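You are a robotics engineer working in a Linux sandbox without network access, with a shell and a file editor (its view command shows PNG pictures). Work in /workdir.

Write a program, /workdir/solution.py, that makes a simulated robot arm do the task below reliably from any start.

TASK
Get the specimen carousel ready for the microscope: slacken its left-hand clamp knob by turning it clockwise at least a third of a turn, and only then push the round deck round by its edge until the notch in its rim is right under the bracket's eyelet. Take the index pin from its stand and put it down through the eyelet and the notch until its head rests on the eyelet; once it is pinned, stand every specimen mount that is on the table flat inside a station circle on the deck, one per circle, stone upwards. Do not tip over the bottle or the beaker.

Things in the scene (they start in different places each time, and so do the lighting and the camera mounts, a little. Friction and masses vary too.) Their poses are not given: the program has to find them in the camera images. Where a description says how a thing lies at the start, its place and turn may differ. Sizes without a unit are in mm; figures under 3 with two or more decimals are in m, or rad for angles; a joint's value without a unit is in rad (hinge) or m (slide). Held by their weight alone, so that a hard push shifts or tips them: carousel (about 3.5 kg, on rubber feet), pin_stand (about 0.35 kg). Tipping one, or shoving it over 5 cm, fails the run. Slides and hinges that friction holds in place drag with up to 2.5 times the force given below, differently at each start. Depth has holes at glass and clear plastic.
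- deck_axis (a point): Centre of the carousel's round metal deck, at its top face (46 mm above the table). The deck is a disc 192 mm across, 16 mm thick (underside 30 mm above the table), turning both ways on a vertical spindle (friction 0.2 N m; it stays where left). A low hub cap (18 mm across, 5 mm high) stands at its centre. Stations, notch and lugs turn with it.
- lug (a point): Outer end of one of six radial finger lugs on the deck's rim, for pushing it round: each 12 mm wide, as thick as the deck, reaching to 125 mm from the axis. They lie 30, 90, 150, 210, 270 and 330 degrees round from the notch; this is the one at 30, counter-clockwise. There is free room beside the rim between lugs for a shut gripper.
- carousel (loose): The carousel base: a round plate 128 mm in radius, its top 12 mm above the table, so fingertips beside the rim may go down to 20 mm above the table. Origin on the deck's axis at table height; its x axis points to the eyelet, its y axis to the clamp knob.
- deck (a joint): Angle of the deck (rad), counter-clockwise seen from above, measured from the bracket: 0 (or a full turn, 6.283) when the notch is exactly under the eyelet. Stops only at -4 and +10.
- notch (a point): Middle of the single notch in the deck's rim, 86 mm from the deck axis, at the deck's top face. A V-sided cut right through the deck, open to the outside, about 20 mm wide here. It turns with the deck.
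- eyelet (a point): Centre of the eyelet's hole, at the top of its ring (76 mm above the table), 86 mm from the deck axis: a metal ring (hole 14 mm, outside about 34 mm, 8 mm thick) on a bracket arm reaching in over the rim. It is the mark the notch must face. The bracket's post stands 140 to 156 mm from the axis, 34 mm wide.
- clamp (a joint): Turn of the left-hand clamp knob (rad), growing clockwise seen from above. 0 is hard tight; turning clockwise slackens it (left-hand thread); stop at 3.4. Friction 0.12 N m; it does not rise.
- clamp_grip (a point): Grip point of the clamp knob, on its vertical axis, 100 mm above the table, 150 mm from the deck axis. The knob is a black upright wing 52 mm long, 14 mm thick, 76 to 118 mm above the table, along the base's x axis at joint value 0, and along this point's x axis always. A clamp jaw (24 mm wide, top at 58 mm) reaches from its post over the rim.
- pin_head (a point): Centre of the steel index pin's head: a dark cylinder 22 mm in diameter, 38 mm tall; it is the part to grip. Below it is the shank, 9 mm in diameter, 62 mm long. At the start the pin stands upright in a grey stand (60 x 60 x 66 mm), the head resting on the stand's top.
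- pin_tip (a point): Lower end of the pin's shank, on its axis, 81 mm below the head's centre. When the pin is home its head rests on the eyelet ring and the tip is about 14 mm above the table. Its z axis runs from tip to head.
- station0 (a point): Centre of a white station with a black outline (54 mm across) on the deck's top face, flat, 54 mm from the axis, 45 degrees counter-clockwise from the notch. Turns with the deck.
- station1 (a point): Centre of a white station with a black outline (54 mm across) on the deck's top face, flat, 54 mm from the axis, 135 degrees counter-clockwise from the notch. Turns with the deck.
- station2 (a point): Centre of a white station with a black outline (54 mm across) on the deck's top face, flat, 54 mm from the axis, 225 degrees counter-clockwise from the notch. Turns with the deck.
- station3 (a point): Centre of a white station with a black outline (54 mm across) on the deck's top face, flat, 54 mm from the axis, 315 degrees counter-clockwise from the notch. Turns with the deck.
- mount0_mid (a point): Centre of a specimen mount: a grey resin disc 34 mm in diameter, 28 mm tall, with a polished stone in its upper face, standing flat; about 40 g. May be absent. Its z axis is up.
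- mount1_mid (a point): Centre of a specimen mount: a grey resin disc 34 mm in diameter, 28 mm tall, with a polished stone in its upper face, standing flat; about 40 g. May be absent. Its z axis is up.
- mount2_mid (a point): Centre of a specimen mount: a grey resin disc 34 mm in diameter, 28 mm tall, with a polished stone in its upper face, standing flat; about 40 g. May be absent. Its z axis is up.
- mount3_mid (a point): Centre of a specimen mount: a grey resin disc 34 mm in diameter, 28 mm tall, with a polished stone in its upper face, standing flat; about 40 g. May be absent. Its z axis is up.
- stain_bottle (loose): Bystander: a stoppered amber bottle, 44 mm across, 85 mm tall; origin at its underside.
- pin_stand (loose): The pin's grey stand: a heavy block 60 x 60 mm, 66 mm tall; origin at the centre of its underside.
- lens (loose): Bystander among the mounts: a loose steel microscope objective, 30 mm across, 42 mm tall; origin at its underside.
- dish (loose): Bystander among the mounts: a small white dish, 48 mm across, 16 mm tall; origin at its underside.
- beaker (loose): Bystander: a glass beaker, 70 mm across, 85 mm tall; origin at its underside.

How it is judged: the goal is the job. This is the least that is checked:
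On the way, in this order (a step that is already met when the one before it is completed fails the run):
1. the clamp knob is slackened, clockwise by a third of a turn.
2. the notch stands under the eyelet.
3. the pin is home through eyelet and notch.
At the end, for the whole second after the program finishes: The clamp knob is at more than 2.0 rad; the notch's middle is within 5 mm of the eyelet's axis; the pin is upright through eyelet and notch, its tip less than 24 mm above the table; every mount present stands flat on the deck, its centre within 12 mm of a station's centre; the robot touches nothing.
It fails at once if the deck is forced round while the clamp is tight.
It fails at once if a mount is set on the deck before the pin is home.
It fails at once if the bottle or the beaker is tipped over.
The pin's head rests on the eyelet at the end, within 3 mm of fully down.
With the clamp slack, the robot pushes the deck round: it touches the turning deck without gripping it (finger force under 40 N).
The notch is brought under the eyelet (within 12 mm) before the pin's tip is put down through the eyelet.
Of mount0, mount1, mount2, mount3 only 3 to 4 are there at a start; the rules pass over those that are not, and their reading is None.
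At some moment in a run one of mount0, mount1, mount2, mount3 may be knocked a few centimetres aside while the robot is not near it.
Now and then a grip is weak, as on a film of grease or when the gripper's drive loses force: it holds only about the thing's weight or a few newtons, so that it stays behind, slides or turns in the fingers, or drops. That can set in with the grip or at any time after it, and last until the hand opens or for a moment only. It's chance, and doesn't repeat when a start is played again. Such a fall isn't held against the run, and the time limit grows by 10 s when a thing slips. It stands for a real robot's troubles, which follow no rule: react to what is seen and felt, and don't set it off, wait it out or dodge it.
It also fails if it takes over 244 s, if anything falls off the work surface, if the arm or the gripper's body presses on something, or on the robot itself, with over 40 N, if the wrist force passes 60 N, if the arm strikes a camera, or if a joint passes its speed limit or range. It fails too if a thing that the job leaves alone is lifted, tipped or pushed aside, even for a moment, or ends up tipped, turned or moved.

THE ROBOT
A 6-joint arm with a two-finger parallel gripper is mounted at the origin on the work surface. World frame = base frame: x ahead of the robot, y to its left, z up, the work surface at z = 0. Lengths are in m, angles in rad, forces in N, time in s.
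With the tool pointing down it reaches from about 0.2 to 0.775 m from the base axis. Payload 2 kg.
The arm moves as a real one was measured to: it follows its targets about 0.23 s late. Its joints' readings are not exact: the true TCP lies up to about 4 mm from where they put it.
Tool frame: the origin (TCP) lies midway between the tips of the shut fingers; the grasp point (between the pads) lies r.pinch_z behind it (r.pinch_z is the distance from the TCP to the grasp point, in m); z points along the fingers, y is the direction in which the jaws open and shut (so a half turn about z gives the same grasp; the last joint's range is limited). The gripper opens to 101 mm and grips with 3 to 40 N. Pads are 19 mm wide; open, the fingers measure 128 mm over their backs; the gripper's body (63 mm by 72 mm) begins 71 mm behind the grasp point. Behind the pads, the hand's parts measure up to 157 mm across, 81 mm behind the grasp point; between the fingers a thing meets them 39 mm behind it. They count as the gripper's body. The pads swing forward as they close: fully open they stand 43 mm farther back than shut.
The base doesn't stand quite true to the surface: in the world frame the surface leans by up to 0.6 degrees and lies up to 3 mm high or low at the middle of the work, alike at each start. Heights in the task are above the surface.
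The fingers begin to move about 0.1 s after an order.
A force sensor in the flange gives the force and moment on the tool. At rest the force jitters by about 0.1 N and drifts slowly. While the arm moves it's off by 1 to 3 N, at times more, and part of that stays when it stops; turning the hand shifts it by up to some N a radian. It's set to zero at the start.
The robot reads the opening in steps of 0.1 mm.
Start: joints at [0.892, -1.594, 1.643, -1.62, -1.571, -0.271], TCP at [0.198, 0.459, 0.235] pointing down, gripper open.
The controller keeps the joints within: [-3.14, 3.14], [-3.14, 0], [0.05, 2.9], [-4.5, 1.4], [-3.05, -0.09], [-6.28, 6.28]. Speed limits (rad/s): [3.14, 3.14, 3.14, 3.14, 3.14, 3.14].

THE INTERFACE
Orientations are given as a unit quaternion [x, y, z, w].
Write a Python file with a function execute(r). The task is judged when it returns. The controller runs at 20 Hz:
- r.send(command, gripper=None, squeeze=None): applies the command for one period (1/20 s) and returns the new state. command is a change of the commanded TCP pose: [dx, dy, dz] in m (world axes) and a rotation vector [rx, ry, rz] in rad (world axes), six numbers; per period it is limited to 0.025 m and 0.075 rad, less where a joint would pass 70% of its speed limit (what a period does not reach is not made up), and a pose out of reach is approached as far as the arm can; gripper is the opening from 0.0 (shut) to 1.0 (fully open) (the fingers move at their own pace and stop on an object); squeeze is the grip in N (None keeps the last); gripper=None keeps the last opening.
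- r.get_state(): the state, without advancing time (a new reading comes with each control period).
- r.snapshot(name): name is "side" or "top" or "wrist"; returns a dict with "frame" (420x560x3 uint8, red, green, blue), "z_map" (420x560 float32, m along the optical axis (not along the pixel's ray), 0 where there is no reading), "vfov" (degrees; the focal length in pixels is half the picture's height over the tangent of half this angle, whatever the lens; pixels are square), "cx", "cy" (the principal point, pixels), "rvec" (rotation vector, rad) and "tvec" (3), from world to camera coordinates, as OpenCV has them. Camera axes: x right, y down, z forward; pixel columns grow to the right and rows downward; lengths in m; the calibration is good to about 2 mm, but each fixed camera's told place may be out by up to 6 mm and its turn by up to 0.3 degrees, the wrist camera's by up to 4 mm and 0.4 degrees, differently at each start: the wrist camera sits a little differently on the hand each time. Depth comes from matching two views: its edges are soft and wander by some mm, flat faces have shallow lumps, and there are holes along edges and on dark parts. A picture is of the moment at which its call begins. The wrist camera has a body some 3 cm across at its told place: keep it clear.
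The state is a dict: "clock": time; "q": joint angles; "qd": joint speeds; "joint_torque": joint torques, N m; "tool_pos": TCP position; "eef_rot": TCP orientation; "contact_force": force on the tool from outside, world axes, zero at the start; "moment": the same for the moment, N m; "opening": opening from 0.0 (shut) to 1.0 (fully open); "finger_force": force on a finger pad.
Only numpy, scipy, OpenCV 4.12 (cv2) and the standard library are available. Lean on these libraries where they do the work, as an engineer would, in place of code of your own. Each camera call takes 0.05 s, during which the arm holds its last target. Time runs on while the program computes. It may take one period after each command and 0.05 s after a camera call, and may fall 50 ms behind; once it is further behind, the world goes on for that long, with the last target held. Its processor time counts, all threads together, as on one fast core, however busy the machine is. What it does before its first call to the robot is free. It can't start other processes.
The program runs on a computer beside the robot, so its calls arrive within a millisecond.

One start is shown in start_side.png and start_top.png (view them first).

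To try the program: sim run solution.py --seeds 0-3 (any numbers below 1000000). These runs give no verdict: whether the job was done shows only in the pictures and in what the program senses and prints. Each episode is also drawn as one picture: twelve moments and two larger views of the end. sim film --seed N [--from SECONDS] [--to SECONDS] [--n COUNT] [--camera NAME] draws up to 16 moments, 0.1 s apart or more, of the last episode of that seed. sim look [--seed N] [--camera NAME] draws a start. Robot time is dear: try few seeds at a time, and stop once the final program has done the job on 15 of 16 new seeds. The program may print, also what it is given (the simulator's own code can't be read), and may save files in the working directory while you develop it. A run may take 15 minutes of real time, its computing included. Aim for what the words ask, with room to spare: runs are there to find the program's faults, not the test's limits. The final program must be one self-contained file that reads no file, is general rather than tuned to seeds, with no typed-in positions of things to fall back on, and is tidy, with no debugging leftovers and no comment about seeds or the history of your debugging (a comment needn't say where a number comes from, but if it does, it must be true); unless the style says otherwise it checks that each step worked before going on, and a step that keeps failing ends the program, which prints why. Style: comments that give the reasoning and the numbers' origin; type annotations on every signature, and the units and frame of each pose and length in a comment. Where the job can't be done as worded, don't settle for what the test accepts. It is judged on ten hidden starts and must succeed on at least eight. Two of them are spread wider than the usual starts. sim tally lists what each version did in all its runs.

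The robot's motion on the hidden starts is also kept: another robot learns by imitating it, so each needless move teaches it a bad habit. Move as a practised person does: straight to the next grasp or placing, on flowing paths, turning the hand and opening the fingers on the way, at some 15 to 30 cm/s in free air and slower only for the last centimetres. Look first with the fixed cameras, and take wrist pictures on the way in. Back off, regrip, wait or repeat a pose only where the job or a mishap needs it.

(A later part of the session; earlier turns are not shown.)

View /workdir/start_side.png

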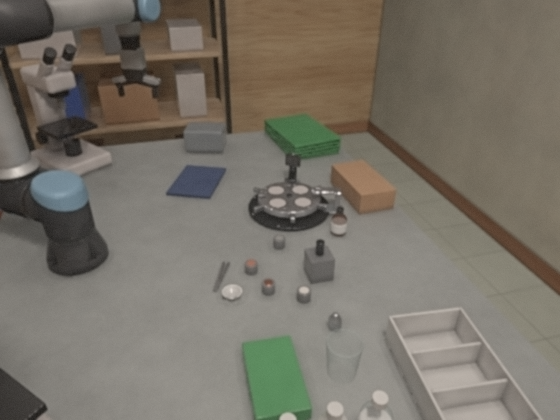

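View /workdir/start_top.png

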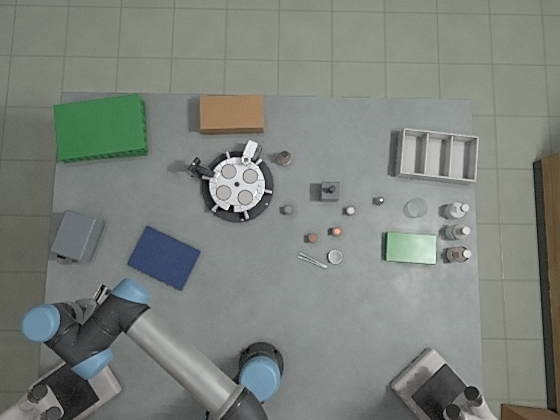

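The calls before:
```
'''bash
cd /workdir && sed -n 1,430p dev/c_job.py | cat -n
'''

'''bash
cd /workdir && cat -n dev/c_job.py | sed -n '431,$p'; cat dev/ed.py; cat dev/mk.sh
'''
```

```text
     1	
     2	
     3	# ------------------------------------------------------------------------------------- the job
     4	
     5	YAWS = np.arange(-YAW_LIMIT, YAW_LIMIT, np.pi / 36)  # the hand's yaws to choose from
     6	SLACK_TURN = 2.45  # rad: a third of a turn and 20 degrees to spare
     7	PUSH_ORBIT = 0.114  # m: the rim's 96 mm, half the shut fingers' 27 mm, and 4.5 mm of air
     8	PUSH_OFFSET = LUG_HALF_WIDTH + 0.0095  # m from a lug's middle to the TCP: half a pad's width more
     9	PUSH_SECTOR = np.radians([120, 334])  # from the eyelet; leaves the hand 8 mm from knob and bracket
    10	PUSH_SPEED = 1.1  # rad/s; braked gently, the deck's friction keeps it from coasting on
    11	RUN_UP = 0.007 / PUSH_ORBIT  # rad: the fingers come down 7 mm short of the lug
    12	PIN_GRIP = 0.028  # m from the top of the pin's head down to the TCP
    13	MOUNT_GRIP = 0.026  # m from a mount's top down to the TCP; the fingertips end 6 mm above its base
    14	PIN_OPENING, MOUNT_OPENING = 0.042, 0.050  # m: 10 and 8 mm of air on each side
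    15	# N. Many times the weight, yet a load that meets something early slides before the wrist's limit.
    16	PIN_SQUEEZE, MOUNT_SQUEEZE = 12.0, 10.0
    17	TURNING_SQUEEZE = 18.0  # N, for a fallen thing, which must not swing in the fingers
    18	MOUNT_SPACING = 2 * MOUNT_RADIUS + 0.004  # m between centres; half the stations' 76 mm
    19	BLUR = 0.003  # m, about a pixel: things look this much wider to the top camera
    20	SHARP = 0.005  # m short of a goal; the hand is then slow enough for pictures without blur
    21	SEATED = 0.008  # m from a station's centre: 2 mm short of the circle's line
    22	POINTED = 0.012  # m; pointedness was measured at 2 to 11 mm for mounts, 16 to 22 mm for the lens
    23	STONE_CONTRAST = 0.025  # in sharp pictures a bare end measured under 0.01, a grey stone about 0.1
    24	TIP_PITCH = np.radians(62)  # a mount topples past 50.5 degrees; the hand's body is still 25 mm up
    25	PIN_PITCH = np.radians(-40)  # for gripping a lying pin; a quarter turn later it hangs upright
    26	
    27	
    28	@dataclass(eq=False)
    29	class Item:
    30	    """A mount or the pin, when it is not in the hand."""
    31	
    32	    xy: Array  # world position
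    33	    top: float  # height of its upper face
    34	    standing: bool = True  # False from a fall until it has been seen upright again
    35	
    36	
    37	@dataclass
    38	class Grip:
    39	    """A way to take hold of a fallen item from above."""
    40	
    41	    centre: Array  # world xyz of the point on its axis that comes between the pads
    42	    yaws: Array  # the hand's possible yaws
    43	    width: float  # m between the pads
    44	    cost: float = 0.0  # how much less welcome it is, on the scale of turning_cost
    45	
    46	
    47	def turning_cost(room: Array, turn: Array) -> Array:
    48	    """Rates hand yaws: each mm of room short of 12 mm is as bad as 0.3 rad of turning."""
    49	    return np.abs(turn) + 300 * np.maximum(0.012 - room, 0)
    50	
    51	
    52	def equivalent_yaws(yaw: float, period: float) -> Array:
    53	    """All yaws within the hand's range that differ from `yaw` by whole periods."""
    54	    yaws = wrap(yaw, period) + period * np.arange(-4, 5)
    55	    return yaws[np.abs(yaws) < YAW_LIMIT]
    56	
    57	
    58	class Job:
    59	    """What is known of the scene, and the steps of the task."""
    60	
    61	    def __init__(self, robot: Any) -> None:
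    62	        self.robot = robot
    63	        self.first = {name: View(robot.snapshot(name), np.zeros(3)) for name in ("top", "side")}
    64	        self.arm = Arm(robot)
    65	        self.home = self.arm.pose.copy()  # here the arm hides nothing from the fixed cameras
    66	        top = self.first["top"]
    67	        self.top_shift = np.zeros(3)  # m, world: brings the top camera in line with the wrist camera
    68	        self.carousel = carousel = find_carousel(top)
    69	        self.pin = Item(find_stand(top, carousel), STAND_TOP + HEAD_LENGTH)
    70	        things = sorted(find_small_things(top, carousel), key=lambda thing: thing[1])
    71	        if things and things[-1][1] > POINTED:
    72	            things.pop()  # the one lens
    73	        self.mounts = [Item(xy, MOUNT_HEIGHT) for xy, _ in things[:len(STATION_ANGLES)]]
    74	        if len(self.mounts) < 3:
    75	            raise Failure(f"only {len(self.mounts)} mounts are visible")
    76	        self.slack_yaw: float | None = None  # the hand's yaw, on the knob, once that is slack
    77	        self.any_fall = False
    78	        # Things that will move, or are known exactly, are kept apart from the rest of the scene.
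    79	        scenery = seen_obstacles(top)
    80	        keep = (span(scenery, carousel.axis) > PLATE_RADIUS + 0.008) & (span(scenery, np.zeros(2)) < 0.95)
    81	        for xy, radius in [(carousel.point(KNOB_ORBIT, np.pi / 2), 0.04), (carousel.point(0.14, 0), 0.03),
    82	                           *((mount.xy, 0.028) for mount in self.mounts)]:
    83	            keep &= span(scenery, xy) > radius
    84	        on_stand = span(scenery, self.pin.xy) < 0.045
    85	        scenery[on_stand, 2] = np.minimum(scenery[on_stand, 2], STAND_TOP)
    86	        self.scenery = scenery[keep]
    87	
    88	    def run(self) -> None:
    89	        """The task from start to end."""
    90	        self.repeat(self.slacken_clamp, "slackening the clamp", 4)
    91	        self.repeat(self.align_deck, "turning the deck", 4)
    92	        self.repeat(self.pin_deck, "pinning the deck", 5)
    93	        for _ in range(3):
    94	            for _ in range(2 * len(self.mounts)):
    95	                self.survey()
    96	                mount = self.next_mount()
    97	                if mount is None:
    98	                    break
    99	                self.repeat(lambda: self.load_mount(mount), "loading a mount", 6)
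   100	            if self.inspect_deck():
   101	                return
   102	        raise Failure("the mounts do not stay in their stations")
   103	
   104	    # ---- shared by all steps
   105	
   106	    def repeat(self, step: Callable[[], None], name: str, tries: int) -> None:
   107	        """Run a step until it goes through without a mishap."""
   108	        for _ in range(tries):
   109	            try:
   110	                return step()
   111	            except Mishap as mishap:
   112	                print(f"{name}: {mishap}")
   113	                print("   at", self.arm.state["clock"], self.arm.tcp)  #DBG
   114	        raise Failure(f"{name} failed {tries} times")
   115	
   116	    def obstacles(self, but: Item | None = None) -> Array:
   117	        """Everything that stands on the table now, but for one item."""
   118	        items = [(self.pin, HEAD_RADIUS), *((mount, MOUNT_RADIUS) for mount in self.mounts)]
   119	        return np.vstack([self.scenery, carousel_obstacles(self.carousel),
   120	                          *(posts(item.xy, radius, item.top) for item, radius in items if item is not but)])
   121	
   122	    def travel(self, goal: Array, load: Item | None = None, hang: float = 0.0) -> None:
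   123	        """Queue a hop to a pose, over whatever is in the way. A load hangs `hang` below the TCP.
   124	        The 32 mm margin is what the hop's rounding and the arm's lag take off its corners."""
   125	        tallest = tallest_on_way(self.obstacles(load), self.arm.goal, goal)
   126	        self.arm.hop(goal, self.carousel.z_of(tallest) + hang + 0.032)
   127	
   128	    def above(self, xy: Array, height: float, yaw: float) -> Array:
   129	        """The tool-down pose with the TCP at xy and `height`."""
   130	        return np.r_[xy[:2], self.carousel.z_of(height), yaw, 0.0]
   131	
   132	    def sight(self, measure: Callable[[View], Any], what: str) -> Any:
   133	        """The first result of `measure` on wrist pictures taken as the hand moves in."""
   134	        for _ in range(4):
   135	            result = measure(self.arm.look())
   136	            if result is not None:
   137	                return result
   138	            for _ in range(3):
   139	                self.arm.tick()
   140	        raise Mishap(f"the wrist camera did not find {what}")
   141	
   142	    def see_deck(self, view: View) -> Array | None:
   143	        """Update the deck's axis and notch from a wrist picture; returns how far the axis moved."""
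   144	        carousel = self.carousel
   145	        fit = fit_stations(view, carousel.axis, carousel.notch + np.arange(-0.21, 0.22, 0.03), 18)
   146	        if fit is None:
   147	            return None
   148	        moved = fit[0] - carousel.axis
   149	        carousel.axis, carousel.notch = fit
   150	        print("   deck moved", moved * 1e3, "notch %.2f" % np.degrees(wrap(carousel.notch - carousel.yaw)), self.arm.state["clock"])  #DBG
   151	        return moved
   152	
   153	    def notch_error(self) -> float:
   154	        """Distance (m) from the notch's middle to the eyelet's axis, as last seen."""
   155	        return EYELET_ORBIT * abs(wrap(self.carousel.notch - self.carousel.yaw))
   156	
   157	    def take(self, tcp: Array, yaw: float, width: float, squeeze: float) -> None:
   158	        """From above a thing `width` wide, go down to the world point `tcp` and grip it."""
   159	        arm = self.arm
   160	        arm.run(lambda: abs(arm.width - arm.width_order) < 0.009)
   161	        arm.go_z(tcp[2], CLOSE_SPEED, arm.steer(tcp, yaw))
   162	        if arm.lower(8.0, 0.003):
   163	            raise Mishap("the fingers met something on the way down")
   164	        arm.grasp(width, squeeze)
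   165	
   166	    # ---- the clamp
   167	
   168	    def knob_yaw(self, knob: Array) -> float:
   169	        """Of the half turns that fit the wing, the one needing least turning up to the push."""
   170	        def cost(yaw: float) -> float:
   171	            return abs(yaw - self.arm.goal[3]) / TURN_SPEED + self.plan_push(np.r_[knob, 0.0, yaw - SLACK_TURN])[0]
   172	
   173	        return min((yaw for yaw in equivalent_yaws(self.carousel.yaw, np.pi) if yaw - SLACK_TURN > -YAW_LIMIT), key=cost)
   174	
   175	    def slacken_clamp(self) -> None:
   176	        """Turn the knob clockwise until it is SLACK_TURN from where it started."""
   177	        arm, carousel = self.arm, self.carousel
   178	        knob = carousel.point(KNOB_ORBIT, np.pi / 2)
   179	        first_look = self.slack_yaw is None
   180	        arm.set_fingers(0.04 if first_look else max(0.04, arm.width + 0.008))
   181	        # From 60 mm above the knob the camera takes in the deck as well.
   182	        self.travel(self.above(knob, KNOB_TOP + 0.06, self.knob_yaw(knob) if first_look else arm.goal[3]))
   183	        arm.go_z(carousel.z_of(KNOB_TOP + 0.015), 1.5 * CLOSE_SPEED)
   184	        arm.run(lambda: arm.tcp[2] > carousel.z_of(KNOB_TOP + 0.012))
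   185	        arm.come_over(0.045)
   186	
   187	        def measure(view: View) -> tuple[Array, float] | None:
   188	            """The knob's top and angle; with the deck in view, the carousel's exact pose too."""
   189	            seen = see_knob(view, knob)
   190	            moved = self.see_deck(view) if seen else None
   191	            if moved is not None:
   192	                self.shift_layout(at_z(moved, 0.0))
   193	                carousel.yaw = wrap(bearing(seen[0] - carousel.axis) - np.pi / 2)
   194	            return seen
   195	
   196	        # A first picture, at speed, is good for steering; a sharp one follows on the way down.
   197	        top, wing = self.sight(measure, "the clamp knob")
   198	        arm.steer(top, arm.goal[3] + wrap(wing - arm.goal[3], np.pi))
   199	        arm.come_over(SHARP)
   200	        top, wing = measure(arm.look()) or (top, wing)
   201	        if first_look:
   202	            self.slack_yaw = arm.goal[3] + wrap(wing - arm.goal[3], np.pi) - SLACK_TURN
   203	        print("knob r %.1f wing %.2f" % (span(top, carousel.axis) * 1e3, wrap(wing - carousel.yaw, np.pi)))  #DBG
   204	        turn = wrap(wing - self.slack_yaw - SLACK_TURN / 2, np.pi) + SLACK_TURN / 2
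   205	        arm.set_fingers(0.04)
   206	        # The wing's friction of up to 0.3 N m takes 16 N across a 19 mm pad.
   207	        self.take(top - (0, 0, 0.028), self.slack_yaw + turn, KNOB_WIDTH, 35.0)
   208	        rest = np.median(arm.forces, axis=0)
   209	        arm.add(np.outer(profile(abs(turn) / 1.25), [0, 0, 0, -turn, 0]), 0)
   210	        while len(arm.queue):
   211	            # Give way to side loads beyond the sensor's error, so as not to shove the carousel.
   212	            load = (arm.force - rest)[:2]
   213	            arm.queue[0, :2] += 1e-5 * load * max(1 - 5.0 / (np.linalg.norm(load) + 1e-9), 0)
   214	            arm.tick()
   215	            if arm.width > KNOB_WIDTH + 0.005:
   216	                arm.brake()
   217	                break
   218	        arm.settle(0.002)
   219	        # A wing still flat between the pads has turned with the hand; 1.5 mm more is 7 degrees.
   220	        followed = arm.width < KNOB_WIDTH + 0.0015 and abs(arm.pose[3] - self.slack_yaw) < 0.1
   221	        arm.release(arm.width + 0.018)
   222	        if not followed:
   223	            raise Mishap("the knob twisted the fingers open")
   224	
   225	    def shift_layout(self, shift: Array) -> None:
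   226	        """Move all that the top camera saw by its error (m, world) at the carousel."""
   227	        self.top_shift += shift
   228	        self.scenery += shift
   229	        for item in (self.pin, *self.mounts):
   230	            item.xy = item.xy + shift[:2]
   231	
   232	    # ---- the deck
   233	
   234	    def plan_push(self, here: Array) -> tuple[float, float, float, float]:
   235	        """The quickest single push from the pose `here` that brings the notch to the eyelet: the
   236	        time (s) up to reaching the pin, the lug's angle from the notch, the deck's turn, and the
   237	        hand's yaw from the lug's direction."""
   238	        carousel = self.carousel
   239	        error = wrap(carousel.notch - carousel.yaw)
   240	        plans = []
   241	        for turn in (-error, 2 * np.pi * np.sign(error) - error):
   242	            for lug in LUG_ANGLES:
   243	                end = lug - np.sign(turn) * PUSH_OFFSET / PUSH_ORBIT
   244	                start = end - turn - np.sign(turn) * RUN_UP
   245	                if min(start, end) < PUSH_SECTOR[0] or max(start, end) > PUSH_SECTOR[1]:
   246	                    continue
   247	                for last in equivalent_yaws(carousel.yaw + lug + np.pi / 2, np.pi):
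   248	                    time = abs(turn) / PUSH_SPEED
   249	                    time += np.hypot(span(here, carousel.point(PUSH_ORBIT, start)) / TRAVEL_SPEED,
   250	                                     (last - turn - here[3]) / TURN_SPEED)
   251	                    time += np.hypot(span(self.pin.xy, carousel.point(PUSH_ORBIT, end)) / TRAVEL_SPEED,
   252	                                     np.abs(self.pin_yaws() - last).min() / TURN_SPEED)
   253	                    if abs(last - turn) < YAW_LIMIT:
   254	                        plans.append((time, lug, turn, last - carousel.yaw - lug))
   255	        if not plans:
   256	            raise Failure("no lug can be pushed without meeting the knob or the bracket")
   257	        return min(plans)
   258	
   259	    def align_deck(self) -> None:
   260	        """Push a lug round with the side of the shut fingers until the notch is under the eyelet."""
   261	        arm, carousel = self.arm, self.carousel
   262	        _, lug, turn, side = self.plan_push(arm.goal)
   263	        way = np.sign(turn)
   264	
   265	        def poses(remaining: Array) -> Array:
   266	            """Hand poses, flat against the lug, when the deck still has `remaining` to turn."""
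   267	            angle = carousel.yaw + lug - remaining
   268	            xy = carousel.axis[:2] + PUSH_ORBIT * unit(angle) - way * PUSH_OFFSET * unit(angle + np.pi / 2)
   269	            # With the tips 31 mm up they cover the lug, and the hand's body is above the bottle.
   270	            return np.c_[at_z(xy, carousel.z_of(0.031)), angle + side, np.zeros(len(xy))]
   271	
   272	        start = poses(np.array([turn + way * RUN_UP]))[0]
   273	        self.travel(self.above(start, DECK_TOP + 0.025, start[3]))
   274	        arm.go_z(start[2], 1.25 * CLOSE_SPEED)
   275	        arm.run(lambda: arm.tcp[2] > carousel.z_of(KNOB_TOP + 0.005) or span(arm.tcp, start) < 0.03)
   276	        arm.set_fingers(0.0, 5.0)
   277	        arm.come_over(1.5 * SHARP)
   278	        self.see_deck(arm.look())
   279	        turn += wrap(carousel.yaw - carousel.notch - turn)
   280	        print("push", np.degrees([lug, turn, side]), arm.state["clock"])  #DBG
   281	        path = poses((turn + way * RUN_UP) * (1 - profile((abs(turn) + RUN_UP) / PUSH_SPEED, 0.55)))
   282	        arm.stroke(path[0] - arm.goal, CLOSE_SPEED)
   283	        arm.add(path, len(arm.queue) - 2)
   284	        try:
   285	            arm.settle(0.001)
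   286	            carousel.notch = carousel.yaw
   287	        except Mishap:
   288	            pushed = arm.pose[3] + wrap(bearing(arm.turn[:, 0]) - arm.pose[3]) - path[0, 3] - way * RUN_UP
   289	            carousel.notch += way * max(way * pushed, 0)
   290	            raise
   291	        # Ease off the lug while rising, and check the notch from above on leaving for the pin.
   292	        self.go_to_pin()
   293	        arm.add(poses(way * RUN_UP / 2 * profile(0.05)), 0)
   294	        arm.run(lambda: arm.tcp[2] > carousel.z_of(0.095))
   295	        arm.set_fingers(PIN_OPENING)
   296	        if self.see_deck(arm.look()) is None:
   297	            arm.brake()
   298	            self.overlook_deck()
   299	            self.sight(self.see_deck, "the deck")
   300	        if self.notch_error() > 0.0025:
   301	            arm.brake()
   302	            raise Mishap(f"the notch is {self.notch_error() * 1000:.1f} mm from the eyelet")
   303	
   304	    def overlook_deck(self) -> None:
   305	        """Move to where the wrist camera, which looks back past the fingers, sees the whole deck."""
   306	        yaw = self.arm.goal[3]
   307	        self.travel(self.above(self.carousel.axis[:2] - 0.02 * unit(yaw), 0.22, yaw))
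   308	        self.arm.settle(0.01)
   309	
   310	    # ---- the pin
   311	
   312	    def pin_yaws(self) -> Array:
   313	        """Yaws for handling the pin: at the eyelet they have the camera over the stations."""
   314	        return YAWS[np.abs(wrap(YAWS - self.carousel.yaw - np.pi)) < 1.2]
   315	
   316	    def go_to_pin(self) -> None:
   317	        """Queue the move to just above the standing pin."""
   318	        arm, pin, yaws = self.arm, self.pin, self.pin_yaws()
   319	        room = hand_room(self.obstacles(pin), pin.xy, pin.top - PIN_GRIP, PIN_OPENING, yaws)
   320	        self.travel(self.above(pin.xy, pin.top + 0.025, yaws[turning_cost(room, yaws - arm.goal[3]).argmin()]))
   321	
   322	    def pin_is_home(self, top: Array) -> bool:
   323	        """Whether the top of the pin's head (world xyz) is where it rests on the eyelet."""
   324	        carousel = self.carousel
   325	        return (span(top, carousel.point(EYELET_ORBIT, 0)) < 0.006
   326	                and abs(top[2] - carousel.z_of(EYELET_TOP + HEAD_LENGTH)) < 0.0025)
   327	
   328	    def pin_deck(self) -> None:
   329	        """Take the pin from where it is and put it home."""
   330	        arm, pin = self.arm, self.pin
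   331	        top, tilt = np.array([0, 0, -PIN_GRIP]), 0.0  # its pose in the tool frame, once held
   332	        if pin.standing:
   333	            arm.set_fingers(PIN_OPENING)
   334	            if np.linalg.norm(arm.goal[:3] - self.above(pin.xy, pin.top + 0.025, 0.0)[:3]) > 0.005:
   335	                self.go_to_pin()
   336	            arm.run(lambda: arm.width > 2 * HEAD_RADIUS + 0.01)
   337	            arm.come_over(0.04)
   338	            pin.standing = False
   339	            head = self.sight(lambda view: see_disc(view, pin.xy, pin.top, HEAD_RADIUS, 0.03), "the pin")
   340	            pin.xy = head[:2]
   341	            self.take(head - (0, 0, PIN_GRIP), arm.goal[3], 2 * HEAD_RADIUS, PIN_SQUEEZE)
   342	        else:
   343	            head, axis, _ = self.find_fallen(pin, PIN)
   344	            if self.pin_is_home(head) and axis[2] > 0.95:
   345	                return self.note_pinned()
   346	            if axis[2] < 0.85:
   347	                top, tilt = self.raise_lying_pin(head, axis)
   348	            else:
   349	                self.go_to_pin()
   350	                arm.come_over()
   351	                self.take(head - PIN_GRIP * axis, arm.goal[3], 2 * HEAD_RADIUS, PIN_SQUEEZE)
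   352	        try:
   353	            self.insert_pin(top, tilt)
   354	        except Slip:
   355	            pin.standing = tilt == 0 and span(arm.tcp, pin.xy) < 0.004  # it slid back into its hole
   356	            raise
   357	
   358	    def note_pinned(self) -> None:
   359	        """Record that the pin is home."""
   360	        self.pin = Item(self.carousel.point(EYELET_ORBIT, 0), EYELET_TOP + HEAD_LENGTH)
   361	
   362	    def insert_pin(self, top: Array, tilt: float) -> None:
   363	        """Carry the held pin (tool-frame pose as in `see_in_hand`) to the eyelet and seat it."""
   364	        arm, carousel = self.arm, self.carousel
   365	        eyelet = carousel.point(EYELET_ORBIT, 0)
   366	        yaw = arm.goal[3] if tilt == 0 else self.nearest_yaw(lean_yaw(eyelet, tilt))
   367	
   368	        def pose(tip_height: float, aside: Array | float = 0.0) -> Array:
   369	            """The hand's pose for the pin upright, its tip at a height over the eyelet."""
   370	            head = at_z(carousel.point(EYELET_ORBIT, 0) + aside, carousel.z_of(tip_height + PIN_LENGTH))
   371	            return np.r_[head - hand_turn(yaw, tilt).apply(top), yaw, tilt]
   372	
   373	        # With 8 mm more the tip is out of the stand's hole before the hand moves sideways.
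   374	        self.travel(pose(EYELET_TOP + 0.03), self.pin, pose(0.0)[2] - carousel.z_of(0.0) + 0.008)
   375	        arm.come_over(0.045)
   376	        home = EYELET_TOP + HEAD_LENGTH - PIN_LENGTH  # the tip's height
   377	        # The hole leaves 2.5 mm of play; after two misses, feel round it in steps of that size.
   378	        for aside in (0.0, 0.0, *(0.003 * unit(np.arange(6) * np.pi / 3))):
   379	            # First see whether the pin has slid; then, on the way down, take the exact bearings.
   380	            top, tilt = see_in_hand(arm.look(), arm.tcp, arm.turn, PIN, top, tilt) or (top, tilt)
   381	            near = pose(EYELET_TOP + 0.012, aside)
   382	            arm.go_z(near[2], CLOSE_SPEED, arm.steer(near, yaw, tilt))
   383	            arm.come_over(SHARP)
   384	            view = arm.look()
   385	            self.see_deck(view)
   386	            top, tilt = see_in_hand(view, arm.tcp, arm.turn, PIN, top, tilt) or (top, tilt)
   387	            print("pin in hand", top * 1e3, np.degrees(tilt))  #DBG
   388	            if self.notch_error() > 0.0045:
   389	                raise Failure("the notch has moved away from the eyelet")
   390	            entry = pose(EYELET_TOP - 0.004, aside)
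   391	            arm.go_z(entry[2], 0.035, arm.steer(entry, yaw, tilt))
   392	            arm.go_z(pose(home + 0.004)[2], 1.25 * CLOSE_SPEED)
   393	            arm.go_z(pose(home)[2], 0.025)
   394	            arm.lower(4.5)
   395	            print("pin down", (arm.tcp[2] - pose(home)[2]) * 1e3, arm.force, arm.state["clock"])  #DBG
   396	            # Once the tip is below the deck, it is through both holes and can only drop home.
   397	            if arm.tcp[2] < pose(0.028)[2]:
   398	                break
   399	            print("pinning the deck: the pin's tip missed the hole")
   400	            arm.go_z(pose(EYELET_TOP + 0.025)[2], CLOSE_SPEED)
   401	            arm.settle()
   402	        else:
   403	            raise Failure("the pin does not go through the eyelet and the notch")
   404	        arm.release(PIN_OPENING)
   405	        seen = see_in_hand(arm.look(), arm.tcp, arm.turn, PIN, top, tilt)
   406	        at_home = seen is not None and self.pin_is_home(arm.tcp + arm.turn @ seen[0])
   407	        print("pin seen", seen and (arm.tcp + arm.turn @ seen[0] - at_z(carousel.point(EYELET_ORBIT, 0), carousel.z_of(0.114))) * 1e3)  #DBG
   408	        if abs(tilt) > 0.15:
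   409	            self.straighten()
   410	        if not at_home:
   411	            raise Mishap("the pin's head does not rest on the eyelet")
   412	        self.note_pinned()
   413	
   414	    # ---- the mounts
   415	
   416	    def station_of(self, mount: Item) -> int | None:
   417	        """The station in which a mount stands, if any."""
   418	        distances = span(self.carousel.stations(), mount.xy)
   419	        return int(distances.argmin()) if mount.standing and distances.min() < SEATED else None
   420	
   421	    def next_mount(self) -> Item | None:
   422	        """The mount to load next: the nearest, unless its neighbours hem it in."""
   423	        def cost(mount: Item) -> float:
   424	            room = hand_room(self.obstacles(mount), mount.xy, mount.top - MOUNT_GRIP, MOUNT_OPENING, YAWS[:36])
   425	            return float(span(mount.xy, self.arm.goal) + 50 * max(0.008 - room.max(), 0))
   426	
   427	        return min((mount for mount in self.mounts if self.station_of(mount) is None), key=cost, default=None)
   428	
   429	    def survey(self, but: Item | None = None) -> None:
   430	        """Follow, with the top camera, any mount that has been knocked from its place."""
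```

```text
   431	        top = View(self.robot.snapshot("top"), self.top_shift)
   432	        for mount in self.mounts:
   433	            seen = top.heights_at(mount.xy + 0.006 * unit(np.arange(6) * np.pi / 3), mount.top)
   434	            if mount is but or (seen < mount.top - 0.014).sum() < 3:
   435	                continue
   436	            found = strays(top, self.obstacles(mount), self.first["top"].clear_of(ARM_LEVEL))
   437	            points = min(found, key=lambda points: span(points.mean(axis=0), mount.xy), default=None)
   438	            if points is not None and span(points.mean(axis=0), mount.xy) < 0.15:
   439	                print("a mount has been knocked aside")
   440	                print("   from", mount.xy, "to", points.mean(axis=0), self.arm.state["clock"])  #DBG
   441	                mount.xy = points[points[:, 2] > np.median(points[:, 2])][:, :2].mean(axis=0).astype(float)
   442	                # It needs a closer look if it has left the deck, or might be one that fell earlier.
   443	                off_deck = mount.top > DECK_TOP and span(mount.xy, self.carousel.axis) > DECK_RADIUS - 0.01
   444	                mount.standing &= not (off_deck or self.any_fall)
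   445	
   446	    def see_mount(self, view: View, mount: Item) -> Array | None:
   447	        """World xyz of a standing mount's top in a wrist picture, up to a knock's distance (75 mm
   448	        at most, as observed) from where it was. The eyelet looks much like a mount on the deck."""
   449	        others = [other.xy for other in (self.pin, *self.mounts) if other is not mount]
   450	        return see_disc(view, mount.xy, mount.top, MOUNT_RADIUS, 0.09, others)
   451	
   452	    def grip_for(self, mount: Item, obstacles: Array, yaws: Array = YAWS) -> tuple[float, float, float]:
   453	        """Yaw, opening (m) and room (m) for a grip on a standing mount; it opens less if cramped."""
   454	        options = []
   455	        for extra, width in ((0.0, MOUNT_OPENING), (1.5, MOUNT_OPENING - 0.008)):
   456	            room = hand_room(obstacles, mount.xy, mount.top - MOUNT_GRIP, width, yaws)
   457	            cost = turning_cost(room, yaws - self.arm.goal[3]) + extra
   458	            options.append((cost.min(), yaws[cost.argmin()], width, room[cost.argmin()]))
   459	        return min(options)[1:]
   460	
   461	    def load_mount(self, mount: Item) -> None:
   462	        """Stand one mount in a free station."""
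   463	        arm = self.arm
   464	        if not mount.standing:
   465	            self.stand_up(mount)
   466	            if self.station_of(mount) is not None:
   467	                return
   468	        yaw, width, _ = self.grip_for(mount, self.obstacles(mount))
   469	        self.travel(self.above(mount.xy, mount.top + 0.032, yaw))
   470	        arm.run(lambda: span(arm.tcp, mount.xy) < 0.07)
   471	        arm.set_fingers(width)
   472	        arm.run(lambda: arm.width > 2 * MOUNT_RADIUS)
   473	        arm.come_over(0.03)
   474	
   475	        def measure(view: View) -> tuple[Array, View] | None:
   476	            top = self.see_mount(view, mount)
   477	            return None if top is None else (top, view)
   478	
   479	        mount.standing = False
   480	        top, view = self.sight(measure, "the mount")
   481	        print("mount off", (top[:2] - mount.xy) * 1e3, "stone %.3f" % stone_contrast(view, top, np.array([0, 0, 1.0])), arm.state["clock"])  #DBG
   482	        knocked = span(top, mount.xy) > 0.02  # twice the top camera's error
   483	        mount.xy, mount.standing = top[:2], True
   484	        if knocked:
   485	            raise Mishap("it has been knocked aside")
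   486	        # The close view shows the neighbours better than the top camera did.
   487	        obstacles = np.vstack([low_obstacles(view), self.obstacles(mount)])
   488	        obstacles = obstacles[span(obstacles, top) > MOUNT_RADIUS + 0.006]
   489	        if hand_room(obstacles, top, mount.top - MOUNT_GRIP, width, np.array([yaw]))[0] < 0.005:
   490	            yaw, width, room = self.grip_for(mount, obstacles)
   491	            print("   regrip", yaw - arm.goal[3], width, room)  #DBG
   492	            if room < -BLUR:
   493	                raise Failure("a mount stands too close to other things to be gripped")
   494	            arm.set_fingers(width)
   495	        self.take(top - (0, 0, MOUNT_GRIP), yaw, 2 * MOUNT_RADIUS, MOUNT_SQUEEZE)
   496	        mount.standing = False
   497	        self.survey(mount)
   498	        try:
   499	            self.place_mount(mount)
   500	        except Slip:
   501	            # Lost within 4 cm of where it stood, it has only stayed behind.
   502	            mount.standing = span(arm.tcp, top) < 0.012 and arm.tcp[2] < top[2] + 0.015
   503	            raise
   504	
   505	    def place_mount(self, mount: Item) -> None:
   506	        """Carry the held mount to a free station and set it down."""
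   507	        arm, carousel = self.arm, self.carousel
   508	        obstacles, hang = self.obstacles(mount), MOUNT_HEIGHT - MOUNT_GRIP
   509	        options = []
   510	        for xy in carousel.stations():
   511	            if all(span(other.xy, xy) >= MOUNT_SPACING for other in self.mounts if other is not mount):
   512	                room = hand_room(obstacles, xy, DECK_TOP + hang, MOUNT_OPENING, YAWS)
   513	                cost = turning_cost(room, YAWS - arm.goal[3])
   514	                # Far stations first, so that later mounts need not be carried over these.
   515	                options.append((cost.min() - 15 * span(arm.goal, xy), YAWS[cost.argmin()], xy))
   516	        if not options:
   517	            raise Failure("no station is free")
   518	        _, yaw, xy = min(options, key=lambda option: option[0])
   519	        self.travel(self.above(xy, DECK_TOP + MOUNT_HEIGHT + hang + 0.005, yaw), mount, hang)
   520	        arm.run(lambda: span(arm.tcp, xy) < 0.055)
   521	        view = arm.look()
   522	        self.track_on_deck(view, mount)
   523	        if any(span(other.xy, xy) < MOUNT_SPACING for other in self.mounts if other is not mount):
   524	            print("another mount has been knocked into the way")
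   525	            return self.place_mount(mount)
   526	        top, tilt = np.array([0, 0, -MOUNT_GRIP]), 0.0  # its pose in the tool frame
   527	
   528	        def touchdown(view: View) -> Array:
   529	            """Where the TCP sets the mount 0.7 mm over the station, as it now sits in the fingers.
   530	            One that has swung lands on its lower edge and rocks flat from there."""
   531	            nonlocal top, tilt
   532	            top, tilt = see_in_hand(view, arm.tcp, arm.turn, MOUNT, top, tilt) or (top, tilt)
   533	            print("mount in hand", top * 1e3, np.degrees(tilt), arm.tcp[2] - carousel.axis[2])  #DBG
   534	            base = top + MOUNT_HEIGHT * np.array([-np.sin(tilt), 0, np.cos(tilt)])
   535	            return at_z(xy - base[0] * unit(yaw), carousel.axis[2] + base[2] + MOUNT_RADIUS * abs(np.sin(tilt)) + 0.0007)
   536	
   537	        # It can slide at any time, so look on the way in and again just before it lands.
   538	        target = touchdown(view)
   539	        arm.steer(target)
   540	        arm.go_z(target[2], 0.065)
   541	        arm.run(lambda: arm.tcp[2] < target[2] + 0.02)
   542	        arm.stroke(np.r_[touchdown(arm.look()) - target, 0, 0], CLOSE_SPEED)
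   543	        arm.lower(5.0, 0.0012)
   544	        arm.release(MOUNT_OPENING)
   545	        mount.xy, mount.top = xy, DECK_TOP + MOUNT_HEIGHT
   546	        seen = see_in_hand(arm.look(), arm.tcp, arm.turn, MOUNT, top, 0.0)
   547	        print("placed", seen and ((arm.tcp + arm.turn @ seen[0] - at_z(xy, carousel.z_of(mount.top))) * 1e3, seen[1]), arm.state["clock"])  #DBG
   548	        if seen is not None and abs(seen[1]) < 0.15:
   549	            mount.xy, mount.standing = (arm.tcp + arm.turn @ seen[0])[:2], True
   550	        if self.station_of(mount) is None:
   551	            raise Mishap("the mount did not come to stand in its circle")
   552	
   553	    def track_on_deck(self, view: View, held: Item | None = None) -> list[Item]:
   554	        """Update where the mounts on the deck stand from a wrist picture; returns those not seen."""
   555	        unseen = []
   556	        for mount in self.mounts:
   557	            if mount is not held and mount.top > DECK_TOP:
   558	                top = self.see_mount(view, mount)
   559	                if top is None:
   560	                    unseen.append(mount)
   561	                else:
   562	                    mount.xy = top[:2]
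   563	        return unseen
   564	
   565	    def inspect_deck(self) -> bool:
   566	        """Draw back above the deck and see whether every mount stands in a station."""
   567	        self.overlook_deck()
   568	        for mount in self.track_on_deck(self.arm.look()):
   569	            mount.standing = False
   570	        print("final", [round(span(self.carousel.stations(), m.xy).min() * 1e3, 1) if m.standing else None for m in self.mounts])  #DBG
   571	        return self.next_mount() is None
   572	
   573	    # ---- after a fall
   574	
   575	    def nearest_yaw(self, yaw: float) -> float:
   576	        """The yaw, whole turns from the given one, that the hand reaches soonest."""
   577	        return float(min(equivalent_yaws(yaw, 2 * np.pi), key=lambda value: abs(value - self.arm.goal[3])))
   578	
   579	    def straighten(self) -> None:
   580	        """Draw a leaning hand back along its fingers and up, then point it down again."""
   581	        arm = self.arm
   582	        end = arm.stroke(np.r_[(0, 0, 0.04) - 0.04 * hand_turn(*arm.goal[3:]).apply([0, 0, 1]), 0, 0], LIFT_SPEED)
   583	        arm.stroke(np.array([0, 0, 0.03, 0, -arm.goal[4]]), LIFT_SPEED, end - 4)
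   584	        arm.settle(0.01)
   585	
   586	    def find_fallen(self, item: Item, shape: Shape) -> tuple[Array, Array, View]:
   587	        """Find a lost item and wait until it is at rest, with the hand over it. Returns the centre
   588	        of its upper face and its axis in the world frame, and the wrist picture."""
   589	        arm, carousel = self.arm, self.carousel
   590	        arm.set_fingers(max(MOUNT_OPENING, arm.width))
   591	        if abs(arm.goal[4]) > 0.15:
   592	            self.straighten()
   593	        # At this height the whole hand is above ARM_LEVEL, and so not taken for the item.
   594	        level = ARM_LEVEL + 0.025
   595	        arm.hop(self.above(arm.goal, level, arm.goal[3]), arm.goal[2])
   596	        known, last, self.any_fall = self.obstacles(item), None, True
   597	        for _ in range(20):
   598	            arm.settle()
   599	            view = arm.look()
   600	            found = strays(view, known) or self.strays_from_afar(known)
   601	            if not found:
   602	                if span(arm.goal, self.home) < 0.01:
   603	                    break
   604	                arm.hop(np.r_[self.home[:3], arm.goal[3], 0.0], self.home[2])
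   605	                continue
   606	            points = min(found, key=lambda points: span(points.mean(axis=0), arm.goal))
   607	            centre = points.mean(axis=0)
   608	            if span(centre, arm.goal) > 0.05 or arm.goal[2] > carousel.z_of(level + 0.01):
   609	                arm.hop(self.above(centre, level, arm.goal[3]), carousel.z_of(level))
   610	                continue
   611	            pose = fit_fallen(view, points, shape)
   612	            print("   fallen", centre, len(points), pose, arm.state["clock"])  #DBG
   613	            if pose is None and last is not None and span(last, centre) < 0.002:
   614	                known = np.vstack([known, at_z(points, ARM_LEVEL)])  # at rest, yet not what is sought
   615	            elif pose is not None and (pose[1][2] > 0.99 or last is not None and span(last, centre) < 0.002):
   616	                item.xy, item.top = (pose[0] - pose[1] * shape.parts[0][2] / 2)[:2], points[:, 2].max() - view.z_of(centre, 0)
   617	                return *pose, view
   618	            last = centre
   619	        raise Failure(f"the fallen {shape.name} is nowhere to be seen within reach")
   620	
   621	    def strays_from_afar(self, known: Array) -> list[Array]:
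   622	        """Unaccounted things seen by the top camera or else, under the arm, by the side camera."""
   623	        top = View(self.robot.snapshot("top"), self.top_shift)
   624	        found = strays(top, known, self.first["top"].clear_of(ARM_LEVEL))
   625	        if found:
   626	            return found
   627	        # The side camera is not lined up with the others, so it counts only what is new to it.
   628	        side, before = View(self.robot.snapshot("side"), np.zeros(3)), self.first["side"]
   629	        return strays(side, known, before.clear_of(ARM_LEVEL) & (side.depth < before.depth - 0.008))
   630	
   631	    def take_fallen(self, item: Item, grips: list[Grip]) -> Grip:
   632	        """Take hold of a fallen item from above by the best of the grips, which is returned."""
   633	        arm, obstacles, options = self.arm, self.obstacles(item), []
   634	        for grip in grips:
   635	            tcp = grip.centre - (0, 0, 0.006 + setback(grip.width))  # fingertips 6 mm past the middle
   636	            for extra, opening in ((0.0, grip.width + 0.016), (1.2, grip.width + 0.008)):
   637	                room = hand_room(obstacles, tcp, tcp[2] - self.carousel.z_of(0), opening, grip.yaws)
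   638	                cost = turning_cost(room, 0.3 * (grip.yaws - arm.goal[3])) + grip.cost + extra
   639	                options.append((cost.min(), room[cost.argmin()], grip.yaws[cost.argmin()], opening, tcp, grip))
   640	        _, room, yaw, opening, tcp, grip = min(options, key=lambda option: option[0])
   641	        print("   take", room, yaw, opening, tcp, grip.width)  #DBG
   642	        if room < -BLUR:
   643	            raise Failure("a fallen thing lies too close to others to be gripped")
   644	        arm.set_fingers(opening)
   645	        self.travel(self.above(tcp, item.top + 0.03, yaw))
   646	        arm.come_over()
   647	        self.take(tcp, yaw, grip.width, TURNING_SQUEEZE)
   648	        return grip
   649	
   650	    def set_down(self, item: Item, spot: Array, yaw: float, pitch: float, height: float, hang: float) -> None:
   651	        """Carry the held item to a free spot and let it go 2 mm over the table, the hand leaning
   652	        by `pitch`. It would touch with the TCP at `height`; `hang` is as for `travel`."""
   653	        arm = self.arm
   654	        self.travel(self.above(spot, height + 0.055, self.nearest_yaw(yaw)), item, hang)
   655	        arm.come_over()
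   656	        z = arm.look().z_of(spot, height)
   657	        arm.stroke(np.array([0, 0, z + 0.018 - arm.goal[2], 0, pitch]), LIFT_SPEED, len(arm.queue) - 3)
   658	        arm.settle(0.01)
   659	        arm.go_z(z + 0.002, 0.018)
   660	        arm.lower(3.5)
   661	        arm.release(arm.width + 0.02)
   662	        item.xy = spot
   663	        if pitch:
   664	            self.straighten()
   665	
   666	    def stand_up(self, mount: Item) -> None:
   667	        """Find a fallen mount and get it standing, stone upwards. Tipping it by TIP_PITCH on a
   668	        free spot takes it from its head to its side, or from its side to its base."""
   669	        arm = self.arm
   670	        for _ in range(9):
   671	            face, axis, view = self.find_fallen(mount, MOUNT)
   672	            centre = face - axis * MOUNT_HEIGHT / 2
   673	            sight_line = (view.eye - centre) / np.linalg.norm(view.eye - centre)
   674	            if abs(axis @ sight_line) < 0.25:  # neither end shows, so bring the camera round to one
   675	                yaw = min(equivalent_yaws(bearing(axis), np.pi), key=lambda value: abs(value - arm.goal[3]))
   676	                arm.hop(np.r_[centre[:2] + 0.02 * unit(yaw), arm.goal[2], yaw, 0.0], arm.goal[2])
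   677	                continue
   678	            axis = axis * np.sign(axis @ sight_line)
   679	            contrast = stone_contrast(view, centre + axis * MOUNT_HEIGHT / 2, axis)
   680	            print("   contrast %.3f" % contrast, axis)  #DBG
   681	            if contrast < STONE_CONTRAST:
   682	                axis = -axis
   683	            if axis[2] > 0.99:
   684	                mount.top, mount.standing = centre[2] + MOUNT_HEIGHT / 2 - view.z_of(centre, 0), True
   685	                return
   686	            # The camera's side of the hand rises as it leans, so the stone must point that way.
   687	            # Where there is no room for that, grip it by its ends and move it into the open.
   688	            on_end = abs(axis[2]) > 0.97
   689	            grips = [Grip(centre, YAWS if on_end else equivalent_yaws(bearing(axis), 2 * np.pi), 2 * MOUNT_RADIUS)]
   690	            if abs(axis[2]) < 0.3:
   691	                grips.append(Grip(centre, equivalent_yaws(bearing(axis) + np.pi / 2, np.pi), MOUNT_HEIGHT, 3.0))
   692	            slope = np.arccos(axis[2])  # from upright
   693	            pitch = min(slope, TIP_PITCH) if self.take_fallen(mount, grips) is grips[0] else 0.0
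   694	            lowest = MOUNT_RADIUS * np.sin(slope - pitch) + MOUNT_HEIGHT / 2 * abs(np.cos(slope - pitch))
   695	            spot = free_spot(self.obstacles(mount), self.first["top"], centre, 0.07, TIP_PITCH)
   696	            self.set_down(mount, spot, lean_yaw(spot, TIP_PITCH), pitch, lowest - 0.01 * np.cos(pitch), 0.025)
   697	        raise Failure("a fallen mount cannot be stood up")
   698	
   699	    def raise_lying_pin(self, head: Array, axis: Array) -> tuple[Array, float]:
   700	        """Grip the lying pin with a leaning hand, so that it can be swung upright; returns its pose
   701	        in the tool frame. It is first laid where, and the way round that, the hand can do so."""
   702	        arm, pin = self.arm, self.pin
   703	        spot = free_spot(self.obstacles(pin), self.first["top"], head, 0.1, PIN_PITCH)
   704	        yaw = lean_yaw(spot, PIN_PITCH)
   705	        # Anywhere along it will do, the nearer the better to its balance point 30 mm from the top.
   706	        grip = self.take_fallen(pin, [
   707	            Grip(head - down * axis, equivalent_yaws(bearing(axis), np.pi),
   708	                 2 * (HEAD_RADIUS if down < HEAD_LENGTH else SHANK_RADIUS), 20 * abs(down - 0.03))
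   709	            for down in (0.008, 0.026, 0.052, 0.072, 0.092)])
   710	        # It reaches up to 9 cm sideways from the fingers, so carry it clear over bottle and stand.
   711	        self.set_down(pin, spot + (0.022 - (head - grip.centre) @ axis) * unit(yaw), yaw + arm.goal[3] - bearing(axis),
   712	                      0.0, HEAD_RADIUS - 0.006 - setback(grip.width), GLASS_TOP)
   713	        head, axis, _ = self.find_fallen(pin, PIN)
   714	        if span(head, spot) > 0.07 or abs(wrap(bearing(axis) - yaw)) > 0.4:
   715	            raise Mishap("the pin rolled away")
   716	        # With the TCP 5 mm past the pin's axis, the pads' lower corners end 2 mm above the table.
   717	        yaw = self.nearest_yaw(bearing(axis))
   718	        turn = hand_turn(yaw, PIN_PITCH)
   719	        tcp = head - 0.022 * axis + turn.apply([0, 0, 0.005])
   720	        arm.set_fingers(PIN_OPENING)
   721	        arm.hop(np.r_[tcp + (0, 0, 0.035), yaw, PIN_PITCH], arm.goal[2])
   722	        arm.settle(0.01)
   723	        self.take(tcp, yaw, 2 * HEAD_RADIUS, TURNING_SQUEEZE)
   724	        return turn.inv().apply(head - tcp), PIN_PITCH + np.arccos(axis[2])
   725	
   726	
   727	def execute(r: Any) -> None:
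   728	    """Do the whole job with the robot `r`, or stop and say why not."""
   729	    try:
   730	        Job(r).run()
   731	        print("Done: clamp slack, deck pinned, every mount in a station.")
   732	    except (Failure, Mishap) as reason:
   733	        print(f"Stopped: {reason}")
def edit(f,*pairs):
    f='/workdir/dev/'+f
    s=open(f).read()
    for a,b in pairs:
        assert s.count(a)==1,(s.count(a),a)
        s=s.replace(a,b)
    open(f,'w').write(s)
cd /workdir; cat dev/a_see.py dev/b_move.py dev/c_job.py $1 dev/rec.py > dev/run.py
cat dev/a_see.py dev/b_move.py dev/c_job.py | grep -v '#DBG$' > solution.py
```

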